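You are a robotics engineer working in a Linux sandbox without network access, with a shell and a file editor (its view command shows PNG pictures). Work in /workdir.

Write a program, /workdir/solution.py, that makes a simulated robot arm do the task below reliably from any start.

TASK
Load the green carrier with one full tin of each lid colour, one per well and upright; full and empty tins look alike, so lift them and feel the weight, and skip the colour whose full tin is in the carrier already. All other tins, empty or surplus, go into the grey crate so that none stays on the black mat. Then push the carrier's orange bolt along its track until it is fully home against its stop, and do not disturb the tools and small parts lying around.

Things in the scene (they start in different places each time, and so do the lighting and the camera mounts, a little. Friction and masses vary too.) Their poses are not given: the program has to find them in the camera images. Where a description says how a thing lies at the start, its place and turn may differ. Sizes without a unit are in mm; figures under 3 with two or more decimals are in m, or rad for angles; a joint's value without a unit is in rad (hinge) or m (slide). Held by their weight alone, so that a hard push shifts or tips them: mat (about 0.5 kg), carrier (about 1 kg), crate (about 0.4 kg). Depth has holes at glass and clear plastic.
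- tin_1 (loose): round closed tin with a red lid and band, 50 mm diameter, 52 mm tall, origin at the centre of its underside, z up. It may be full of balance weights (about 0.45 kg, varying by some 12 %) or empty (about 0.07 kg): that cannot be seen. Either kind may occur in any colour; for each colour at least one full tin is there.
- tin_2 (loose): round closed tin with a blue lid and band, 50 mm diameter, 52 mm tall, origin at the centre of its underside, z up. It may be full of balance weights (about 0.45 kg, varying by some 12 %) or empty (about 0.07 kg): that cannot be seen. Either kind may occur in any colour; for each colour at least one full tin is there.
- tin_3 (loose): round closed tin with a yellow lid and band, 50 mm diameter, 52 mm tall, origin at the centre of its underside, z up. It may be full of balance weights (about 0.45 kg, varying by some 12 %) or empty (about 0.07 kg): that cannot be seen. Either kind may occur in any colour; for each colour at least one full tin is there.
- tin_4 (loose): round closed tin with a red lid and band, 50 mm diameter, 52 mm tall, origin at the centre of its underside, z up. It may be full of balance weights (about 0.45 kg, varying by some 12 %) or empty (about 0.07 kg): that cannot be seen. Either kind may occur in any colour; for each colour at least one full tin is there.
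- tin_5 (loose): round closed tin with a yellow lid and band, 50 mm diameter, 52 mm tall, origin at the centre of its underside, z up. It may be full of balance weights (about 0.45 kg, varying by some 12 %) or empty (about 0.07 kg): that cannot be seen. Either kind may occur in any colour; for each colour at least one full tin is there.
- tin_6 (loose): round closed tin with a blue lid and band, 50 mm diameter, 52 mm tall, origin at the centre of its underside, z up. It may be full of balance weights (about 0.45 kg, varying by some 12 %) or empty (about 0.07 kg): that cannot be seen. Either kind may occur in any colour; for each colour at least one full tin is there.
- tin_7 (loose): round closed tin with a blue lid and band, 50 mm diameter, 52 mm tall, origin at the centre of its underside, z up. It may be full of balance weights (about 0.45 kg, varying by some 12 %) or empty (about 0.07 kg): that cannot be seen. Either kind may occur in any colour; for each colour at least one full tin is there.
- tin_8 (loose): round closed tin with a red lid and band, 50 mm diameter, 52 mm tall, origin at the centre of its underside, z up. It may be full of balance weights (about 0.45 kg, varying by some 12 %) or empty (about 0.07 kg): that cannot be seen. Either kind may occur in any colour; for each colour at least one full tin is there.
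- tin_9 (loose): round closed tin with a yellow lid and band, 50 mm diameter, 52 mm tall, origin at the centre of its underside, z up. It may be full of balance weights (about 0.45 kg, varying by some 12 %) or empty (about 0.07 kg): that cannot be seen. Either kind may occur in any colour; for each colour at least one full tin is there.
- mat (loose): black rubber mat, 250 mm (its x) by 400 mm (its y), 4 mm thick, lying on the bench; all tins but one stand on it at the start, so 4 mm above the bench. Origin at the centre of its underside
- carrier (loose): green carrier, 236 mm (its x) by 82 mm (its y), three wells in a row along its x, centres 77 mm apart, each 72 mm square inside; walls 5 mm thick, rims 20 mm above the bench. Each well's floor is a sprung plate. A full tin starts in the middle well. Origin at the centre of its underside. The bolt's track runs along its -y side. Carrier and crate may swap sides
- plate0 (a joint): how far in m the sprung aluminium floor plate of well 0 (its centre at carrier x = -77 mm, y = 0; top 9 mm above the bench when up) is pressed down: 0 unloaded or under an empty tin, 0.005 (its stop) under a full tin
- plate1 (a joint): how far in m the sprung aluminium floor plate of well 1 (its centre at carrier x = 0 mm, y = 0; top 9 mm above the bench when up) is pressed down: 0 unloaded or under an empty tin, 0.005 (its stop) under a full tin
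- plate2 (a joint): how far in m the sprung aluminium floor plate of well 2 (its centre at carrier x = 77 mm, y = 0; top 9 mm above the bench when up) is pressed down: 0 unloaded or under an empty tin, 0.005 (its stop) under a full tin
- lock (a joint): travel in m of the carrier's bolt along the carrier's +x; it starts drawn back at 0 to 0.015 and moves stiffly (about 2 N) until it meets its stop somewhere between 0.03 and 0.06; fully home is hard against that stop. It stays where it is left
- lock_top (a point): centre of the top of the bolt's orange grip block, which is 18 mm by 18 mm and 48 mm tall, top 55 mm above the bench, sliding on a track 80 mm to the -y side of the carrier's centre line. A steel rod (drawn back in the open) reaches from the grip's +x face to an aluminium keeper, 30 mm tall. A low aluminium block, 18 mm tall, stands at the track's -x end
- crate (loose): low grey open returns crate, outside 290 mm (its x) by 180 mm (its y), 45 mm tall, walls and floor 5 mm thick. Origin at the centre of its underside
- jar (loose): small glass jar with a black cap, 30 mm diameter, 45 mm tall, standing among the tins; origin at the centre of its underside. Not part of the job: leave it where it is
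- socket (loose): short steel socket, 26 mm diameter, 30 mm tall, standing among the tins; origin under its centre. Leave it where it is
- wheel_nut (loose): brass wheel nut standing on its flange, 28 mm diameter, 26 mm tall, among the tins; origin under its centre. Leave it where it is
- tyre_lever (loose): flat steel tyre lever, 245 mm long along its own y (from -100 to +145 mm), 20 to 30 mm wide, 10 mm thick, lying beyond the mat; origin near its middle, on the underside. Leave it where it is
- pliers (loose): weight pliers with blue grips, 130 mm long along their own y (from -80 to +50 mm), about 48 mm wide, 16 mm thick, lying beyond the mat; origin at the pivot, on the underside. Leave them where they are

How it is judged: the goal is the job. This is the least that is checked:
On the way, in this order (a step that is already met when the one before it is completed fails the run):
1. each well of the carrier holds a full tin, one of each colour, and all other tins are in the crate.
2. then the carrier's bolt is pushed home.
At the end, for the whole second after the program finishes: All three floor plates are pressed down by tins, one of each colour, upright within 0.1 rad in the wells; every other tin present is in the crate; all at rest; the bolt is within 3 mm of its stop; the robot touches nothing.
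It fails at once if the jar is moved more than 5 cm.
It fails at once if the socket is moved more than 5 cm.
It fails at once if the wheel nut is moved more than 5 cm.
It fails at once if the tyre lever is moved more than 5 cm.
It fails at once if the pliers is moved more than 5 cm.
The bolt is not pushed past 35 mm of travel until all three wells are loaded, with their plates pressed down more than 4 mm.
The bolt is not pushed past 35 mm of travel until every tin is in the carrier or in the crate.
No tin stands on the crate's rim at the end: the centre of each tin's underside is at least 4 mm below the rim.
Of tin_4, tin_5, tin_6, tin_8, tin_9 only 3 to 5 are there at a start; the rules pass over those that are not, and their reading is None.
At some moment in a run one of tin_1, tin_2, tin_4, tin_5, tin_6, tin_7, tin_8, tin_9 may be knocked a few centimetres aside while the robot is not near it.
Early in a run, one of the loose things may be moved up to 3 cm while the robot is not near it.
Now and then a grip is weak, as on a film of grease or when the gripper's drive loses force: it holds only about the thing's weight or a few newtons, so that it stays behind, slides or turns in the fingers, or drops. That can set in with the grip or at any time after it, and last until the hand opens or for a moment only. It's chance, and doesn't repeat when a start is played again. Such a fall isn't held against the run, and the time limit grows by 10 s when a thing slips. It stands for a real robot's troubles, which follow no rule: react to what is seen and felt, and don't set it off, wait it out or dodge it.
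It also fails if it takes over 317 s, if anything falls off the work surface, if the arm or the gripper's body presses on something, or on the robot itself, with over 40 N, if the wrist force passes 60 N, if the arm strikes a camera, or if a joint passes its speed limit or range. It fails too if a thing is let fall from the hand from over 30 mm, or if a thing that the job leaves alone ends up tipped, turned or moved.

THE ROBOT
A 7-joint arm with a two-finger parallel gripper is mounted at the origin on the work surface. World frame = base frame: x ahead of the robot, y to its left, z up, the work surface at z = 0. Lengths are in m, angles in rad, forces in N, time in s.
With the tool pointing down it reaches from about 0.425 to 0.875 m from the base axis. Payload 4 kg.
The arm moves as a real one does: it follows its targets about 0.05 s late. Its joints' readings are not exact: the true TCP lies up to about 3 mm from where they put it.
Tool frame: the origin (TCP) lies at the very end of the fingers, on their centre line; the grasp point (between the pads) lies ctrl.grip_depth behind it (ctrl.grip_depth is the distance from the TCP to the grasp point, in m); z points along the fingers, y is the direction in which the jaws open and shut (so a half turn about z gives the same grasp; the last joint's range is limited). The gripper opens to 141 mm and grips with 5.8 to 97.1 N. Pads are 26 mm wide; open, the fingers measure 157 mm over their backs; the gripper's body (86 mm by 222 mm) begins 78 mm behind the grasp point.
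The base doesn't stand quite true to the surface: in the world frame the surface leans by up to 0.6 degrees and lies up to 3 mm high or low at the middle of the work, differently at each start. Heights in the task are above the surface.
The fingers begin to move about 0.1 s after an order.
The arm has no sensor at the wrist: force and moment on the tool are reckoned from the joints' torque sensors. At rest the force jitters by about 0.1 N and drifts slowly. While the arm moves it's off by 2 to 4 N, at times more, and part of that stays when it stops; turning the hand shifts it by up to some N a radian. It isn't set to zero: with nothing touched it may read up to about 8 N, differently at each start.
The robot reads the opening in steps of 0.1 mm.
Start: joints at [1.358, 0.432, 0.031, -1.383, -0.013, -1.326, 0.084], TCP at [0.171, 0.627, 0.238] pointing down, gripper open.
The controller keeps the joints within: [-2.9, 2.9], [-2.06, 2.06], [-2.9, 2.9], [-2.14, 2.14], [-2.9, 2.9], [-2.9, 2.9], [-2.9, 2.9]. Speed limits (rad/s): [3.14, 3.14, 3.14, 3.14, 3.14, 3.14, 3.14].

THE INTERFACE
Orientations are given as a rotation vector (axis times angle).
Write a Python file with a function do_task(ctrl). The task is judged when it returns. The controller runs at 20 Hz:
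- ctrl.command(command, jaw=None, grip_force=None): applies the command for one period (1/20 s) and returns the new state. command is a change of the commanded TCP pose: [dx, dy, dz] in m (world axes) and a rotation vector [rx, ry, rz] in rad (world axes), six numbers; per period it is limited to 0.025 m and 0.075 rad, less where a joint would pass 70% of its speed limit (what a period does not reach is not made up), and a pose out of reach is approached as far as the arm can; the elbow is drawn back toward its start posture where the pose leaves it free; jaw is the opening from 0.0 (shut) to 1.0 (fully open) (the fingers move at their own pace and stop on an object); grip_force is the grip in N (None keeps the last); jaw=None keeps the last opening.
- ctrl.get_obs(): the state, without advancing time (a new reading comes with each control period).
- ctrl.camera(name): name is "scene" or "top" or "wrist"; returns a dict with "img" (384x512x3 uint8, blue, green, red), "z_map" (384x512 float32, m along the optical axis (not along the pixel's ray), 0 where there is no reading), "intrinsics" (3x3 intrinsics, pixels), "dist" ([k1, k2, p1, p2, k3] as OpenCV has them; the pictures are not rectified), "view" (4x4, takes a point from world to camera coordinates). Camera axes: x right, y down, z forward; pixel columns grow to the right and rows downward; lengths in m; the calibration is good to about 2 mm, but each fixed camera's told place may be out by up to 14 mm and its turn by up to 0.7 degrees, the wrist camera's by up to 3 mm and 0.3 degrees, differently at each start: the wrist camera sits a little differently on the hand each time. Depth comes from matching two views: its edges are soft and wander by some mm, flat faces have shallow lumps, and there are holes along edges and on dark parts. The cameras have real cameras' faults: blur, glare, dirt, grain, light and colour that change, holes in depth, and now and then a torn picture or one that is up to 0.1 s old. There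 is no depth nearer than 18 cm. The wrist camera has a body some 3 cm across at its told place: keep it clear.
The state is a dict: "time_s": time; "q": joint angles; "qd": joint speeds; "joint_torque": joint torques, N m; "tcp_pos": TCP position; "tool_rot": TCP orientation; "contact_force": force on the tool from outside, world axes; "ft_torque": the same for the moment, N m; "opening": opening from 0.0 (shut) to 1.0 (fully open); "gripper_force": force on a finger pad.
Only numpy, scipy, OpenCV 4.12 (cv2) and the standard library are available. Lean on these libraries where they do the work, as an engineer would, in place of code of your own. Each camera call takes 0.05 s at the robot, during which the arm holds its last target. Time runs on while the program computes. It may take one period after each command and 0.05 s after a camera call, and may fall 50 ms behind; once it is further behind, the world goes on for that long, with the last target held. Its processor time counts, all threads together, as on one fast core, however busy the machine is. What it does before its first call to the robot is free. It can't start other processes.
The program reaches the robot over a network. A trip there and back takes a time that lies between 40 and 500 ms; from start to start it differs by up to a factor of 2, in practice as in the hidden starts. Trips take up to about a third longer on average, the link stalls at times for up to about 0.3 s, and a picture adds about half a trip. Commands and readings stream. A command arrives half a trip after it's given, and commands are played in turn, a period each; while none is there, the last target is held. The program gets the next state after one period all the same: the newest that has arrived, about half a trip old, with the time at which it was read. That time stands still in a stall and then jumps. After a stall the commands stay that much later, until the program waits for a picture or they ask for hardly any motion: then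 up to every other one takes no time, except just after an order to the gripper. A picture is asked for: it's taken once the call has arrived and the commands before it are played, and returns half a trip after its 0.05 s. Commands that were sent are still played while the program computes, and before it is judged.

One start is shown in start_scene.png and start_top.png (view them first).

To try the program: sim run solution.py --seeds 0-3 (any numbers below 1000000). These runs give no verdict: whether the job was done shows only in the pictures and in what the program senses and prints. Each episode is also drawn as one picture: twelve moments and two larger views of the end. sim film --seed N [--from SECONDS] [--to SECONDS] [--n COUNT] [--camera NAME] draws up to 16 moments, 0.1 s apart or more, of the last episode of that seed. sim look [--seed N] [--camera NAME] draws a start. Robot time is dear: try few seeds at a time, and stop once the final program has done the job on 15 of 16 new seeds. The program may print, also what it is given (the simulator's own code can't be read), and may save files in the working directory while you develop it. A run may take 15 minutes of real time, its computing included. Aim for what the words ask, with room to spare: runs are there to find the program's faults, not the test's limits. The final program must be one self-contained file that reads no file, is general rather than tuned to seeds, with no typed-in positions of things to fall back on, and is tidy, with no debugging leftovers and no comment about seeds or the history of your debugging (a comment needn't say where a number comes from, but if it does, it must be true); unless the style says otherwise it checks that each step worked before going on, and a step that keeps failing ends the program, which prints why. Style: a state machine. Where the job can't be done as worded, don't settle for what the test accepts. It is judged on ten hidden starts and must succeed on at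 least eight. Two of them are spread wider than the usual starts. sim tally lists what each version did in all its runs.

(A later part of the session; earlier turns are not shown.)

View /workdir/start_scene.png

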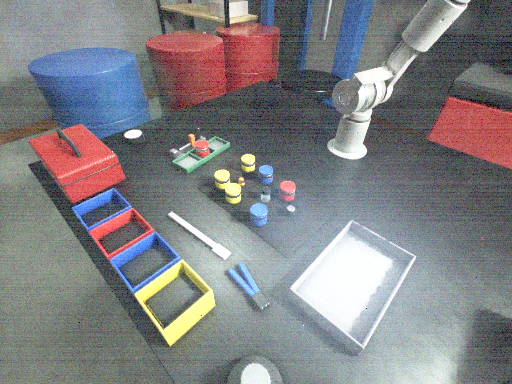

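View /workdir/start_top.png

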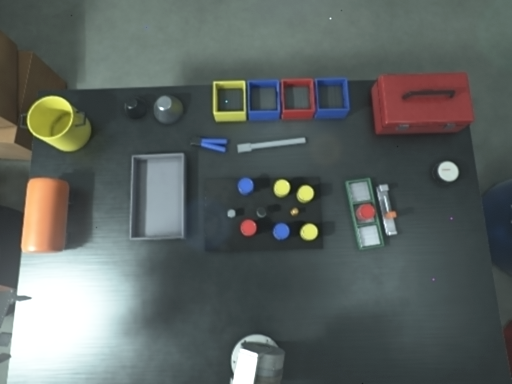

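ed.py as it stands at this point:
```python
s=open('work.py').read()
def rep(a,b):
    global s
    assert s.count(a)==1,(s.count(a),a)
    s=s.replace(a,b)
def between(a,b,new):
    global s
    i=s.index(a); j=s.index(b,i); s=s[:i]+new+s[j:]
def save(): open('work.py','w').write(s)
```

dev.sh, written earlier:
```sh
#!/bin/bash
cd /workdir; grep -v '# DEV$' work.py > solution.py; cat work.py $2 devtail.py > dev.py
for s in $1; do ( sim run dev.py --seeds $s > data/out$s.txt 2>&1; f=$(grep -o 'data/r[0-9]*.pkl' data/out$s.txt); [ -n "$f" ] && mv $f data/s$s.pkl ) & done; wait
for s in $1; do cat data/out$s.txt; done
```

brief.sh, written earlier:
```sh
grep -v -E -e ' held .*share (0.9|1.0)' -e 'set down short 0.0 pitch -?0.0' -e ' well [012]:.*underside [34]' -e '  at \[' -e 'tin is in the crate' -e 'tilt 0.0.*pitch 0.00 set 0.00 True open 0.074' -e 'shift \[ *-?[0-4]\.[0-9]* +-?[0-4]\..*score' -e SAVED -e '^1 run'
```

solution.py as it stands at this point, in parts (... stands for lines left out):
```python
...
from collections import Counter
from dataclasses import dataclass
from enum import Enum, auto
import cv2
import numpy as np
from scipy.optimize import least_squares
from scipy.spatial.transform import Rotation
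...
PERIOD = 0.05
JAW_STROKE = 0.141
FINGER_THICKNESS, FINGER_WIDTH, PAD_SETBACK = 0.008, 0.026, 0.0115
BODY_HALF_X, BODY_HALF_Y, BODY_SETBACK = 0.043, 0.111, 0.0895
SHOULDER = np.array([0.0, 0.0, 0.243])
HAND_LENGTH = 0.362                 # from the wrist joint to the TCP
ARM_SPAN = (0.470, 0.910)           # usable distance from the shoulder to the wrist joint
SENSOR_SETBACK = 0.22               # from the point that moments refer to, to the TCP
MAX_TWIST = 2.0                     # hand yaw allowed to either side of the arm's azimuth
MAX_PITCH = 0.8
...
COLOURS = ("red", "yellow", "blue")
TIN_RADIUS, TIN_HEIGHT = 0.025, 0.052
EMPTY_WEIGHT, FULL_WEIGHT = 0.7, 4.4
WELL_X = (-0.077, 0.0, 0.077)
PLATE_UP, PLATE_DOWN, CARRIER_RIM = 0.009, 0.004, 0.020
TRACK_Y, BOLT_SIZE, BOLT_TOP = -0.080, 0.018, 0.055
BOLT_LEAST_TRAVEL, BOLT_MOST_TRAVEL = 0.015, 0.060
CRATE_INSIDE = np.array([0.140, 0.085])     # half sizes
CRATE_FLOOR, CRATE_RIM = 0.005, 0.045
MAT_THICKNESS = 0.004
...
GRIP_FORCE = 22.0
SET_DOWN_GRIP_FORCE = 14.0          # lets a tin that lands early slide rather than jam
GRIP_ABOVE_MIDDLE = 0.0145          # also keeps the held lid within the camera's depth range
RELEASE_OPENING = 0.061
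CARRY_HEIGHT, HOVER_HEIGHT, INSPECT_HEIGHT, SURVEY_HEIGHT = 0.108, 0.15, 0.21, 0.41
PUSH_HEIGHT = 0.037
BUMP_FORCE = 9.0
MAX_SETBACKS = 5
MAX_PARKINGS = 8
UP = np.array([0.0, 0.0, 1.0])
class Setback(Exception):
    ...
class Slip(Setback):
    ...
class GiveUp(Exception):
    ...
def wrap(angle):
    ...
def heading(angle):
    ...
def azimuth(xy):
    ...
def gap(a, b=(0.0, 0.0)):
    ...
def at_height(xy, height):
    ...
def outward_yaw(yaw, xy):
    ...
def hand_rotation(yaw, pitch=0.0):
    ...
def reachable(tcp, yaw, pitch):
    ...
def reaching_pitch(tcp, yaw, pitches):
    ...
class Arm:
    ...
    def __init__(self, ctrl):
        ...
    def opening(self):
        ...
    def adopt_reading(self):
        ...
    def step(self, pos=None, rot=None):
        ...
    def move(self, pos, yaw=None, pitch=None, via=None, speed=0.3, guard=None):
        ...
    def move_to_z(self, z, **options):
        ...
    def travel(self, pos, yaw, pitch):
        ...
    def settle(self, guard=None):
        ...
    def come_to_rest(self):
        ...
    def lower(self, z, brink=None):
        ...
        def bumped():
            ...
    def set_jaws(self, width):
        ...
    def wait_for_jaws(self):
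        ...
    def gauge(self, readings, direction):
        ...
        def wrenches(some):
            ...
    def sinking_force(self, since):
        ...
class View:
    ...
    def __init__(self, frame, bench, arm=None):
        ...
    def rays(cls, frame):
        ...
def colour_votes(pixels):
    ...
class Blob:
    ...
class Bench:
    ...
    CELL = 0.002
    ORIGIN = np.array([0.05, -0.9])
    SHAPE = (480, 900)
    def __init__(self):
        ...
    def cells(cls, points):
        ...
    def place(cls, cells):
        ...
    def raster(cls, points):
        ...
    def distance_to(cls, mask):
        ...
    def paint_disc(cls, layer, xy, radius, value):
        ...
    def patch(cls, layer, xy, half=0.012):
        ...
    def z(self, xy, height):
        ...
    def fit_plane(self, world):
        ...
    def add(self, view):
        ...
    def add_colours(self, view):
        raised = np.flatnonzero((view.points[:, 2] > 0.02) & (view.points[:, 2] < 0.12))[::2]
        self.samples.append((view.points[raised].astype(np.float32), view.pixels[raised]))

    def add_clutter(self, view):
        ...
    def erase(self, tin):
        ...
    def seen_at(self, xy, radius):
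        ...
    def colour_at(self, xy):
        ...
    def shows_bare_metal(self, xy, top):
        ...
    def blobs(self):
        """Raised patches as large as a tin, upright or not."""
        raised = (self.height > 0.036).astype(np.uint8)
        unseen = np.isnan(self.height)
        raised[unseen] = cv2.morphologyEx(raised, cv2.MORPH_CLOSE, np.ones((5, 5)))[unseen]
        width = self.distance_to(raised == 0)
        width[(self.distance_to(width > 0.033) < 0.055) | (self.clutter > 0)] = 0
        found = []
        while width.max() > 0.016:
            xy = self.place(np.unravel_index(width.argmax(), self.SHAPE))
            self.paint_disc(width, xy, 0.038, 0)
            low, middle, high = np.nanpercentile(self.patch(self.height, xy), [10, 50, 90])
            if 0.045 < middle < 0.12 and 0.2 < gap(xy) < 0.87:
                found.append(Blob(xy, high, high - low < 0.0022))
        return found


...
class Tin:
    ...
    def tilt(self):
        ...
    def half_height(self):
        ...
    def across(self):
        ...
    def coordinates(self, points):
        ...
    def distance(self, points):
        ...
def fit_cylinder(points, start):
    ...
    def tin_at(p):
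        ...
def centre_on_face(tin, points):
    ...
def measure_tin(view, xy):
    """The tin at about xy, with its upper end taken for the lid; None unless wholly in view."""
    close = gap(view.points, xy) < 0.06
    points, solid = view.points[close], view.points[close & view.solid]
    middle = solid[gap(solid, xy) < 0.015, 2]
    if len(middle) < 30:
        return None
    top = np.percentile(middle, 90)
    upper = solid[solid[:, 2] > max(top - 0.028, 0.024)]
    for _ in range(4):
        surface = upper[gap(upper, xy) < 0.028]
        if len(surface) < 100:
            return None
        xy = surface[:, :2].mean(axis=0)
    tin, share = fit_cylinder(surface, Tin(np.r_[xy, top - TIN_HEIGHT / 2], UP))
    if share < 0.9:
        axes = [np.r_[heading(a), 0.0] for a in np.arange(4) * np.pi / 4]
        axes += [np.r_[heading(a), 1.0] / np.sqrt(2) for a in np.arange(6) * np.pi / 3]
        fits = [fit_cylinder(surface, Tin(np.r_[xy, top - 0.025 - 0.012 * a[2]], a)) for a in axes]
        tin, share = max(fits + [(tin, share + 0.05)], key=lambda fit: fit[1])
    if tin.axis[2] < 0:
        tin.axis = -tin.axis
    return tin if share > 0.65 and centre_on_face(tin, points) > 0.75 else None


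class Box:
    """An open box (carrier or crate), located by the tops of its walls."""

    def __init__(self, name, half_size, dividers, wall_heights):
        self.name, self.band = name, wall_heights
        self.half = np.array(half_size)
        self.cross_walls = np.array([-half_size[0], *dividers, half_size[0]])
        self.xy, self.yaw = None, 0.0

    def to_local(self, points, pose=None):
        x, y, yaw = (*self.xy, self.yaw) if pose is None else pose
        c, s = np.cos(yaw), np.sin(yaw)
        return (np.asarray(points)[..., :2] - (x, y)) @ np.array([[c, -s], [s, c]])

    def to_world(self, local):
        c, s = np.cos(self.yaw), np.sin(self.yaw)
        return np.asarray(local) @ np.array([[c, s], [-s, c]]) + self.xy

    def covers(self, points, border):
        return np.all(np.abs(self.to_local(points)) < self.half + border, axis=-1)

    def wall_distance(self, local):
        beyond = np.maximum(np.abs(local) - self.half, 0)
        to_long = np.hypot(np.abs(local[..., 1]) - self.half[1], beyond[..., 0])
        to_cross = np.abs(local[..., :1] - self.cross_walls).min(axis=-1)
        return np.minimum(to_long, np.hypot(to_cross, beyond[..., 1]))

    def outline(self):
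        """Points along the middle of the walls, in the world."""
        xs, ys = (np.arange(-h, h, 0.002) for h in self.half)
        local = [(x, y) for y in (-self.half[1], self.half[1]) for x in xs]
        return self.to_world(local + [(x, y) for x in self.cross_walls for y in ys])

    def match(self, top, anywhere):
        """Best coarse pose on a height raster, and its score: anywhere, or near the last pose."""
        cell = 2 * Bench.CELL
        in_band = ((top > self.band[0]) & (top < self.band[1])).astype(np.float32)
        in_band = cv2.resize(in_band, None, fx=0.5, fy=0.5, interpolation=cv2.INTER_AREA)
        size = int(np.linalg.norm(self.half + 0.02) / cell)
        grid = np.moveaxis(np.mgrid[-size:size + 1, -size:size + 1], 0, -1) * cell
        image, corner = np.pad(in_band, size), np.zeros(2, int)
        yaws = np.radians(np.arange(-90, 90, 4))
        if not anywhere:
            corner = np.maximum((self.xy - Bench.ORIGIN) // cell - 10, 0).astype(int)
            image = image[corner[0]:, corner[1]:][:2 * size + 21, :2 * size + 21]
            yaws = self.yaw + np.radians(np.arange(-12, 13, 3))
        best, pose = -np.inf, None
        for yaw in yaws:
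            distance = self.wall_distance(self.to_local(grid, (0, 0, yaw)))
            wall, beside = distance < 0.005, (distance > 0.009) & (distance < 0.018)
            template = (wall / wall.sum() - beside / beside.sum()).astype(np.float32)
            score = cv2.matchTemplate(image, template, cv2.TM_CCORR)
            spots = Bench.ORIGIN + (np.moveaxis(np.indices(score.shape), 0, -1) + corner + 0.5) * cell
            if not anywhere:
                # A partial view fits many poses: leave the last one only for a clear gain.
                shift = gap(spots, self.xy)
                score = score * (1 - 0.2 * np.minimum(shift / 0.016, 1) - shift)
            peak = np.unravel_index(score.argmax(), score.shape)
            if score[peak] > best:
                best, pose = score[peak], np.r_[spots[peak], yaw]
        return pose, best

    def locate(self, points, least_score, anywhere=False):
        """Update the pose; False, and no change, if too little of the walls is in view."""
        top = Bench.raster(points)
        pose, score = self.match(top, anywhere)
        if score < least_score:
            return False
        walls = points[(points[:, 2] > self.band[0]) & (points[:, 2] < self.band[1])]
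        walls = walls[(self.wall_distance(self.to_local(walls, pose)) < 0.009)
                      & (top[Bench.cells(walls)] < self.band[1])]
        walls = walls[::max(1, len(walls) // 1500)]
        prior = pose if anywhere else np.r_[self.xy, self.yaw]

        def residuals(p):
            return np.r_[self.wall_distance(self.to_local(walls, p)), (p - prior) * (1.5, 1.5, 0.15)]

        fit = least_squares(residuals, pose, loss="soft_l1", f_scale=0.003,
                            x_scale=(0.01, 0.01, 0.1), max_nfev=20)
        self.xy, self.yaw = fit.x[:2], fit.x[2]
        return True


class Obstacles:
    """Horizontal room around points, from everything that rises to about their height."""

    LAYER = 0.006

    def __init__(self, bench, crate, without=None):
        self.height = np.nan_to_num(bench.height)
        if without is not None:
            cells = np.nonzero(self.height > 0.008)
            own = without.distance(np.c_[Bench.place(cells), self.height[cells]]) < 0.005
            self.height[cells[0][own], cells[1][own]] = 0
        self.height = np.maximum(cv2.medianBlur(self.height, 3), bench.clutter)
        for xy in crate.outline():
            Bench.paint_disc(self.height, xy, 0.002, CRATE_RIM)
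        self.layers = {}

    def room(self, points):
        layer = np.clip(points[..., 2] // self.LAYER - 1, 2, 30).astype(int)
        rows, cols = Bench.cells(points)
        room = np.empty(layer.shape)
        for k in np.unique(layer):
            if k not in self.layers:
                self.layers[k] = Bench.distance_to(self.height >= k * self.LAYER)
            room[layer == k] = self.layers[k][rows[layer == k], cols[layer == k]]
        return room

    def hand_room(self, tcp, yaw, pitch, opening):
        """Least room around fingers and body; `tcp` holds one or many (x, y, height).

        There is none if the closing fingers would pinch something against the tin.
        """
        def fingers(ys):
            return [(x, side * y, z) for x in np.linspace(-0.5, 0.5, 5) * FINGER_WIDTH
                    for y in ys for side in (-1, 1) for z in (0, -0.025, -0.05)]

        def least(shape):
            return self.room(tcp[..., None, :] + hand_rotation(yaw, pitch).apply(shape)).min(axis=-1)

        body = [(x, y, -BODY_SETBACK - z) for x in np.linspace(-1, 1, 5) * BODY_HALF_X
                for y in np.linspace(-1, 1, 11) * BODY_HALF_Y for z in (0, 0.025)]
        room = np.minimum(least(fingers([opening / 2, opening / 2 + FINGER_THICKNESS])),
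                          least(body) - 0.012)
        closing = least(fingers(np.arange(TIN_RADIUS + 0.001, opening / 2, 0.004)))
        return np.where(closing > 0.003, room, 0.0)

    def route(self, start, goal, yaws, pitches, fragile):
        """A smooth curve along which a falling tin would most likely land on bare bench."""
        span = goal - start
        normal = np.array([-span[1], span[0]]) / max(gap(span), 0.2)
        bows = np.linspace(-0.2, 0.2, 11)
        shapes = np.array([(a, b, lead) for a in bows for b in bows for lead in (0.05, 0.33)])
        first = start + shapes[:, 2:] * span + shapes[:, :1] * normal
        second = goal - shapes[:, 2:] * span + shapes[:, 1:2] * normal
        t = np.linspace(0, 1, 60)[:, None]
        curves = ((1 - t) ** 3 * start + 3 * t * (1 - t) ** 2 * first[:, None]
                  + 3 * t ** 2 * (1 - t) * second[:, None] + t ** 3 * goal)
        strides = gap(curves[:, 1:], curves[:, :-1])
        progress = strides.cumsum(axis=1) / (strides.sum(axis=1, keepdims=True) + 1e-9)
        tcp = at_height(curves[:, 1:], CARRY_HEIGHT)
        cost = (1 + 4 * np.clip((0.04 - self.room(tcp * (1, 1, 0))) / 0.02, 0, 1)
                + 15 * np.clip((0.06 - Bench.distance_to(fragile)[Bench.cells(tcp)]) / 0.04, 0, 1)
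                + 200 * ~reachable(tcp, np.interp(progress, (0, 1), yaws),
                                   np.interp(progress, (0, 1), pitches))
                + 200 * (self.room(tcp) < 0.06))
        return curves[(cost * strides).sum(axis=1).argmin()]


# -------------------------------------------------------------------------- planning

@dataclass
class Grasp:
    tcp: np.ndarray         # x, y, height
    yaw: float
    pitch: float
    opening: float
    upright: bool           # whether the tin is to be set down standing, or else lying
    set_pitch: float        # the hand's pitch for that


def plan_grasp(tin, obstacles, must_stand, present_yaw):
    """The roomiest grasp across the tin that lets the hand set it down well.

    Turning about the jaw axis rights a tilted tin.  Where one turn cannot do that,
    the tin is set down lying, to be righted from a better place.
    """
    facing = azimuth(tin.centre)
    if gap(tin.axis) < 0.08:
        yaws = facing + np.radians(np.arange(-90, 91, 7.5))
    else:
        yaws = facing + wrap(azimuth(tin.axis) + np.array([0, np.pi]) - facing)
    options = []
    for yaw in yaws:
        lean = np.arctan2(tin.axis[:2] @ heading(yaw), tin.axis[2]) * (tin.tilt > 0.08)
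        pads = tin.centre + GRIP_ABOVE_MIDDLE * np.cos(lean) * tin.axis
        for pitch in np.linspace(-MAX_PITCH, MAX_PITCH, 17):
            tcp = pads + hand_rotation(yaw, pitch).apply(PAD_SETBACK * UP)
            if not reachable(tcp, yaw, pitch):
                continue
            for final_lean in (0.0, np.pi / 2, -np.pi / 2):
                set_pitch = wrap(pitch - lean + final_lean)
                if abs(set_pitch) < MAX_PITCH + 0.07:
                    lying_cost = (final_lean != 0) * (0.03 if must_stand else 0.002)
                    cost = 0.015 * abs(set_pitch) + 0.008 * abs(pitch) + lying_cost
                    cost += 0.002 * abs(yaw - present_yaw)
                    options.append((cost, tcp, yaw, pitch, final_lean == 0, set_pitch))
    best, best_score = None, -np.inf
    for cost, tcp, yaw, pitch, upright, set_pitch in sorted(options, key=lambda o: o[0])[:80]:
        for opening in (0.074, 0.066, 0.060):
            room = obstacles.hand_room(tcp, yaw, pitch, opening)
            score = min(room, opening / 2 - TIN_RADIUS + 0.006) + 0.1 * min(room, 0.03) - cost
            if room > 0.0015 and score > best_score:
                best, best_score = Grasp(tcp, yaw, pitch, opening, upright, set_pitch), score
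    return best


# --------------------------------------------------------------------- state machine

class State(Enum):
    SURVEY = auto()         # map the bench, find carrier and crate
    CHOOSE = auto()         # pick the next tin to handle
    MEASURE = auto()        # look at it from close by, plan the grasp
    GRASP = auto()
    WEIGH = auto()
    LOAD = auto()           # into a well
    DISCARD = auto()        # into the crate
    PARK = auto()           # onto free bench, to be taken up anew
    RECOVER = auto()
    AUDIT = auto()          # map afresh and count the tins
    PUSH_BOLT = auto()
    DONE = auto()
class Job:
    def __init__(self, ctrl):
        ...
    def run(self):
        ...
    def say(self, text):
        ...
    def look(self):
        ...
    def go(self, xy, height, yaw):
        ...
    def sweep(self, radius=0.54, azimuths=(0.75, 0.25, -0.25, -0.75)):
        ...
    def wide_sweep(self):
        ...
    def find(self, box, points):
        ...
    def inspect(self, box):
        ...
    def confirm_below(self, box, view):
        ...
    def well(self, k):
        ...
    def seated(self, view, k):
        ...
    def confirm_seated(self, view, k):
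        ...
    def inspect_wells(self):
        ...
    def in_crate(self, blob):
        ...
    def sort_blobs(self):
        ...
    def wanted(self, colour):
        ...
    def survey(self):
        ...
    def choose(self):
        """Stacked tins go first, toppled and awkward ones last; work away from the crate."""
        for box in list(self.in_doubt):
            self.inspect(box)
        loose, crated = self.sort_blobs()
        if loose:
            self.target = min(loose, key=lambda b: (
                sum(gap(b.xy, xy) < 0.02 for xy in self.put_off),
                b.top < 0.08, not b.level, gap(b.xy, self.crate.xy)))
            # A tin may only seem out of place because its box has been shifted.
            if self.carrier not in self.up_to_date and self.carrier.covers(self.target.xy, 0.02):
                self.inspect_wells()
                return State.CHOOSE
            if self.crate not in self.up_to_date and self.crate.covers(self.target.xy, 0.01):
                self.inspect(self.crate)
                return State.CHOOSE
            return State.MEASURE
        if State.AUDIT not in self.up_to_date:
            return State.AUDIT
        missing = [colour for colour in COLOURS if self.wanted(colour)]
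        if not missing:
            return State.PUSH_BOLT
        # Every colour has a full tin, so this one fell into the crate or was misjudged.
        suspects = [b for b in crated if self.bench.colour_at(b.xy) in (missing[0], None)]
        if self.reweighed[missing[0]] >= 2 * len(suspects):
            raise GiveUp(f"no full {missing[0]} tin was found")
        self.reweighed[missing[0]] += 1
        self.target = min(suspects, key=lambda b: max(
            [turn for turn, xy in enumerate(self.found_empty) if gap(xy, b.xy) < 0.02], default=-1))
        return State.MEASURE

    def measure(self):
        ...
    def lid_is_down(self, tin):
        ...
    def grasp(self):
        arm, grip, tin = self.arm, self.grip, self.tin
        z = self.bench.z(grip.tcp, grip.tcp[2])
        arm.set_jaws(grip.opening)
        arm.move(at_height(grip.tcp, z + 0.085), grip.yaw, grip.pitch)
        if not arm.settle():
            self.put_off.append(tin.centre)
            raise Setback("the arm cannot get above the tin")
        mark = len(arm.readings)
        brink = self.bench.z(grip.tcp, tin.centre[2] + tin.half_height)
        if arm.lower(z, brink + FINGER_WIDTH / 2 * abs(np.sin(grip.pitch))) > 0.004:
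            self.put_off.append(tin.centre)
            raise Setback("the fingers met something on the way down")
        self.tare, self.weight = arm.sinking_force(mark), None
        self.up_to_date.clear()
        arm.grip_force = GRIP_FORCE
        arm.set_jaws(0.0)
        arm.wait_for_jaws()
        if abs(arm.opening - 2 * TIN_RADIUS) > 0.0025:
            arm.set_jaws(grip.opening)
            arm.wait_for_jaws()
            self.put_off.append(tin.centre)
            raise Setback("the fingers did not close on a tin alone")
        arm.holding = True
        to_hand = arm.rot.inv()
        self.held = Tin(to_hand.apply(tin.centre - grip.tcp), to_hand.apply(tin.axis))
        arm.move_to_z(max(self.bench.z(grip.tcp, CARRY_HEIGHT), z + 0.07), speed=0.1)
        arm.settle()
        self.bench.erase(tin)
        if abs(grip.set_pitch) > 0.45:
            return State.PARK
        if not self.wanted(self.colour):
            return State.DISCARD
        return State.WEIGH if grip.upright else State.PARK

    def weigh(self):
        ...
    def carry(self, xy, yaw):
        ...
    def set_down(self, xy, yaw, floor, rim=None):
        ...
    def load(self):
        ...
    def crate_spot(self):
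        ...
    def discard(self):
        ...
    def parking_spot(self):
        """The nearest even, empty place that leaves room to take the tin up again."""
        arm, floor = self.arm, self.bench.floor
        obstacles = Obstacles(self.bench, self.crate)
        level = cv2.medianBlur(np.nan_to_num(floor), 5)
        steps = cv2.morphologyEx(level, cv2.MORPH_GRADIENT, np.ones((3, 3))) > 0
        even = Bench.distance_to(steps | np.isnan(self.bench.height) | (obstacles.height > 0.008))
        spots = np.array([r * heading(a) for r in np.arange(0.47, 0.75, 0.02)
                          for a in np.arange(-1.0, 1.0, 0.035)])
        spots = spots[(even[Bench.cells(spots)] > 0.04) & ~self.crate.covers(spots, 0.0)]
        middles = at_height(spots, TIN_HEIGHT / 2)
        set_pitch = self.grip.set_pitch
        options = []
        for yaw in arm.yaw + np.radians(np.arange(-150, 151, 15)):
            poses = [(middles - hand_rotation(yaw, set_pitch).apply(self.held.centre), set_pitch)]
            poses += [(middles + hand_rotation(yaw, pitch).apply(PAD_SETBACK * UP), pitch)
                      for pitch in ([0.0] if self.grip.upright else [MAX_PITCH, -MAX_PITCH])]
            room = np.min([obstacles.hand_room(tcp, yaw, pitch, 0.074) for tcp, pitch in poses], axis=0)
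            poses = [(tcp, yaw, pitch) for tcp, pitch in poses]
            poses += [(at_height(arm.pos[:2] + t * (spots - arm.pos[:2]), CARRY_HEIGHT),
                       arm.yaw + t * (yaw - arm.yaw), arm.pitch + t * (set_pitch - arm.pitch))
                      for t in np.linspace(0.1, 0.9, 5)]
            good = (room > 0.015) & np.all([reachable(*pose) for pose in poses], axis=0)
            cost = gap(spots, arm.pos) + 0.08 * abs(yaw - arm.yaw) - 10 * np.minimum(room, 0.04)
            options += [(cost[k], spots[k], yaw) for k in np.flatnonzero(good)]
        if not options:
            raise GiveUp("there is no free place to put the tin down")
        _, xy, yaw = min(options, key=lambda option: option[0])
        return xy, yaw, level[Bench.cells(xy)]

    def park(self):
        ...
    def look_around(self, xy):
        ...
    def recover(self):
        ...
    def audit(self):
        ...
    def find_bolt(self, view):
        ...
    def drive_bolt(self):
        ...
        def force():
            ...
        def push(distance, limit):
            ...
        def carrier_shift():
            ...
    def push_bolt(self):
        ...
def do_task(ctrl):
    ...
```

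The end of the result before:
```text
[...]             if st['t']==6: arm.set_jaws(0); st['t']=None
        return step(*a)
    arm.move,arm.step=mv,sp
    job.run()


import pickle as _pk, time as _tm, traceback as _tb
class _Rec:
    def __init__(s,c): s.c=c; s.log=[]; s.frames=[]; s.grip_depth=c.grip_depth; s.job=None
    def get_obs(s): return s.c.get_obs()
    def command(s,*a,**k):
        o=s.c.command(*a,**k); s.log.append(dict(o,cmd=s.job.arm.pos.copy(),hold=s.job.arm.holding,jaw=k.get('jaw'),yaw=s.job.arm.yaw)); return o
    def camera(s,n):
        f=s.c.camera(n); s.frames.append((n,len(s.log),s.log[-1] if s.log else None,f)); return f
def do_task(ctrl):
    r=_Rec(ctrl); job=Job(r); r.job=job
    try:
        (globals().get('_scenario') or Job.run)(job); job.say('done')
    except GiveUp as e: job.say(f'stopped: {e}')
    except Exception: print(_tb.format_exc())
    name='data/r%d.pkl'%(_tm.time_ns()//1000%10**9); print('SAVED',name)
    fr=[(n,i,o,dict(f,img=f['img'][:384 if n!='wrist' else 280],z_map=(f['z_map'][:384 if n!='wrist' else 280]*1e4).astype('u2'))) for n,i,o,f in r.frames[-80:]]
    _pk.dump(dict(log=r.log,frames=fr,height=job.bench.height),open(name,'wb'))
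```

```bash
cd /workdir && cat > e.py <<'EOF'
from ed import *
rep("(view.points[:, 2] > 0.012) & (view.points[:, 2] < 0.12)","(view.points[:, 2] > 0.02) & (view.points[:, 2] < 0.12)")
rep("0.2 < gap(xy) < 0.87","0.2 < gap(xy) < 0.89")
rep('''    set_pitch: float        # the hand's pitch for that
''','''    set_pitch: float        # the hand's pitch for that
    endwise: bool           # whether the pads bear on the end faces, or else on the wall

    @property
    def width(self):
        return TIN_HEIGHT if self.endwise else 2 * TIN_RADIUS
''')
rep('''    """The roomiest grasp across the tin that lets the hand set it down well.

    Turning about the jaw axis rights a tilted tin.  Where one turn cannot do that,
    the tin is set down lying, to be righted from a better place.
    """''','''    """The roomiest grasp that lets the hand set the tin down well.

    Turning about the jaw axis rights a tilted tin.  Where one turn cannot do that, or
    only the end faces are free, it is set down lying, to be righted from a better place.
    """''')
rep("options.append((cost, tcp, yaw, pitch, final_lean == 0, set_pitch))","options.append((cost, tcp, yaw, pitch, final_lean == 0, set_pitch, False))")
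between("    best, best_score = None, -np.inf\n    for cost, tcp","# --------------------------------------------------------------------- state machine",
'''    options = sorted(options, key=lambda option: option[0])[:80]
    if tin.tilt > 1.4:
        yaw = outward_yaw(azimuth(tin.axis) + np.pi / 2, tin.centre)
        for pitch in np.linspace(-0.4, 0.4, 9):
            tcp = tin.centre + hand_rotation(yaw, pitch).apply((PAD_SETBACK - GRIP_ABOVE_MIDDLE) * UP)
            if reachable(tcp, yaw, pitch):
                options.append((0.07 + 0.01 * abs(pitch), tcp, yaw, pitch, False, 0.0, True))
    best, best_score = None, -np.inf
    for cost, tcp, yaw, pitch, *manner in options:
        for opening in (0.074, 0.066, 0.060):
            room = obstacles.hand_room(tcp, yaw, pitch, opening)
            score = min(room, opening / 2 - TIN_RADIUS + 0.006) + 0.1 * min(room, 0.03) - cost
            if room > 0.0015 and score > best_score:
                best, best_score = Grasp(tcp, yaw, pitch, opening, *manner), score
    return best


''')
rep("if abs(arm.opening - 2 * TIN_RADIUS) > 0.0025:","if abs(arm.opening - grip.width) > 0.0025:")
rep('''        """Stacked tins go first, toppled and awkward ones last; work away from the crate."""''',
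'''        """Tins on another or on the carrier go first, toppled and awkward ones last."""''')
rep('''                b.top < 0.08, not b.level, gap(b.xy, self.crate.xy)))''',
'''                b.top < 0.08, not self.carrier.covers(b.xy, 0.02), not b.level,
                gap(b.xy, self.crate.xy)))''')
rep('''            poses = [(middles - hand_rotation(yaw, set_pitch).apply(self.held.centre), set_pitch)]
            poses += [(middles + hand_rotation(yaw, pitch).apply(PAD_SETBACK * UP), pitch)
                      for pitch in ([0.0] if self.grip.upright else [MAX_PITCH, -MAX_PITCH])]
            room = np.min([obstacles.hand_room(tcp, yaw, pitch, 0.074) for tcp, pitch in poses], axis=0)
            poses = [(tcp, yaw, pitch) for tcp, pitch in poses]
''','''            retake = outward_yaw(yaw + np.pi / 2, arm.pos) if self.grip.endwise else yaw
            poses = [(middles - hand_rotation(yaw, set_pitch).apply(self.held.centre), yaw, set_pitch)]
            poses += [(middles + hand_rotation(retake, pitch).apply(PAD_SETBACK * UP), retake, pitch)
                      for pitch in ([0.0] if self.grip.upright else [MAX_PITCH, -MAX_PITCH])]
            room = np.min([obstacles.hand_room(*pose, 0.074) for pose in poses], axis=0)
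''')
save()
EOF
python3 e.py && ./dev.sh "28" scen_drop.py | sh brief.sh
```

```text
seed 28: ran (184.67 s, 1.89 s of it while the program computed)
  peaks (forces smoothed over 0.04 s; joint_speed as a share of its limit): {'wrist_N': 6.11, 'joint_speed': 0.49}
  printed:
      11.5 s    carrier [ 0.47757853 -0.434578  ] -0.014 0.63 crate [0.46762374 0.31808255] 0.065 0.71
      14.0 s  red is loaded already; to sort: blue, yellow, blue, blue, red, yellow, yellow
      24.0 s  yellow tin weighs -0.1 N: empty
      25.1 s  DROP at [0.564 0.269 0.112]
      25.9 s  DISCARD: the tin slipped out of the fingers
      30.6 s    tin yellow [424.3  24.9  28.5] tilt 0.008 axis [-0.01  0.    1.  ] grasp yaw 0.06 pitch 0.10 set 0.10 True open 0.074 room 20.8
      38.0 s  yellow tin weighs 4.5 N: full
      44.4 s    set down short 0.0 pitch 0.11
      46.7 s  yellow is loaded in well 0
      56.0 s  DROP at [0.566 0.261 0.111]
      56.7 s  DISCARD: the tin slipped out of the fingers
      61.6 s    tin yellow [432.8 -65.   28.6] tilt 0.007 axis [-0.01 -0.    1.  ] grasp yaw -0.02 pitch 0.10 set 0.10 True open 0.074 room 18.0
      73.1 s    set down short 0.0 pitch 0.11
      85.7 s  blue tin weighs 5.0 N: full
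      86.3 s  DROP at [ 0.433 -0.223  0.111]
      87.0 s  LOAD: the tin slipped out of the fingers
      99.2 s  blue tin weighs 4.4 N: full
     107.9 s  blue is loaded in well 2
     116.2 s  DROP at [ 0.586 -0.161  0.112]
     117.0 s  DISCARD: the tin slipped out of the fingers
     121.1 s    tin blue [596.4 -53.2  28.4] tilt 1.577 axis [ 0.13  0.99 -0.01] grasp yaw 1.44 pitch 0.00 set -0.01 False open 0.074 room 43.2
     140.9 s    tin blue [ 425.1 -353.6   24.5] tilt 1.574 axis [-0.59 -0.81 -0.  ] grasp yaw 0.94 pitch 0.00 set 0.00 False open 0.06 room 8.4
     167.1 s  wells: ['yellow', 'red', 'blue']; 5 tins in the crate, 0 loose
     175.4 s    drag 2.06
     183.0 s    bolt from [-20.75251431 -78.66176771] carrier shift [ 2.2 -0.6 18.1]
     183.0 s  the bolt is home after 32 mm
     183.0 s  done
seed 28 drawn, picture: /workdir/pics/film_26_28.png
```

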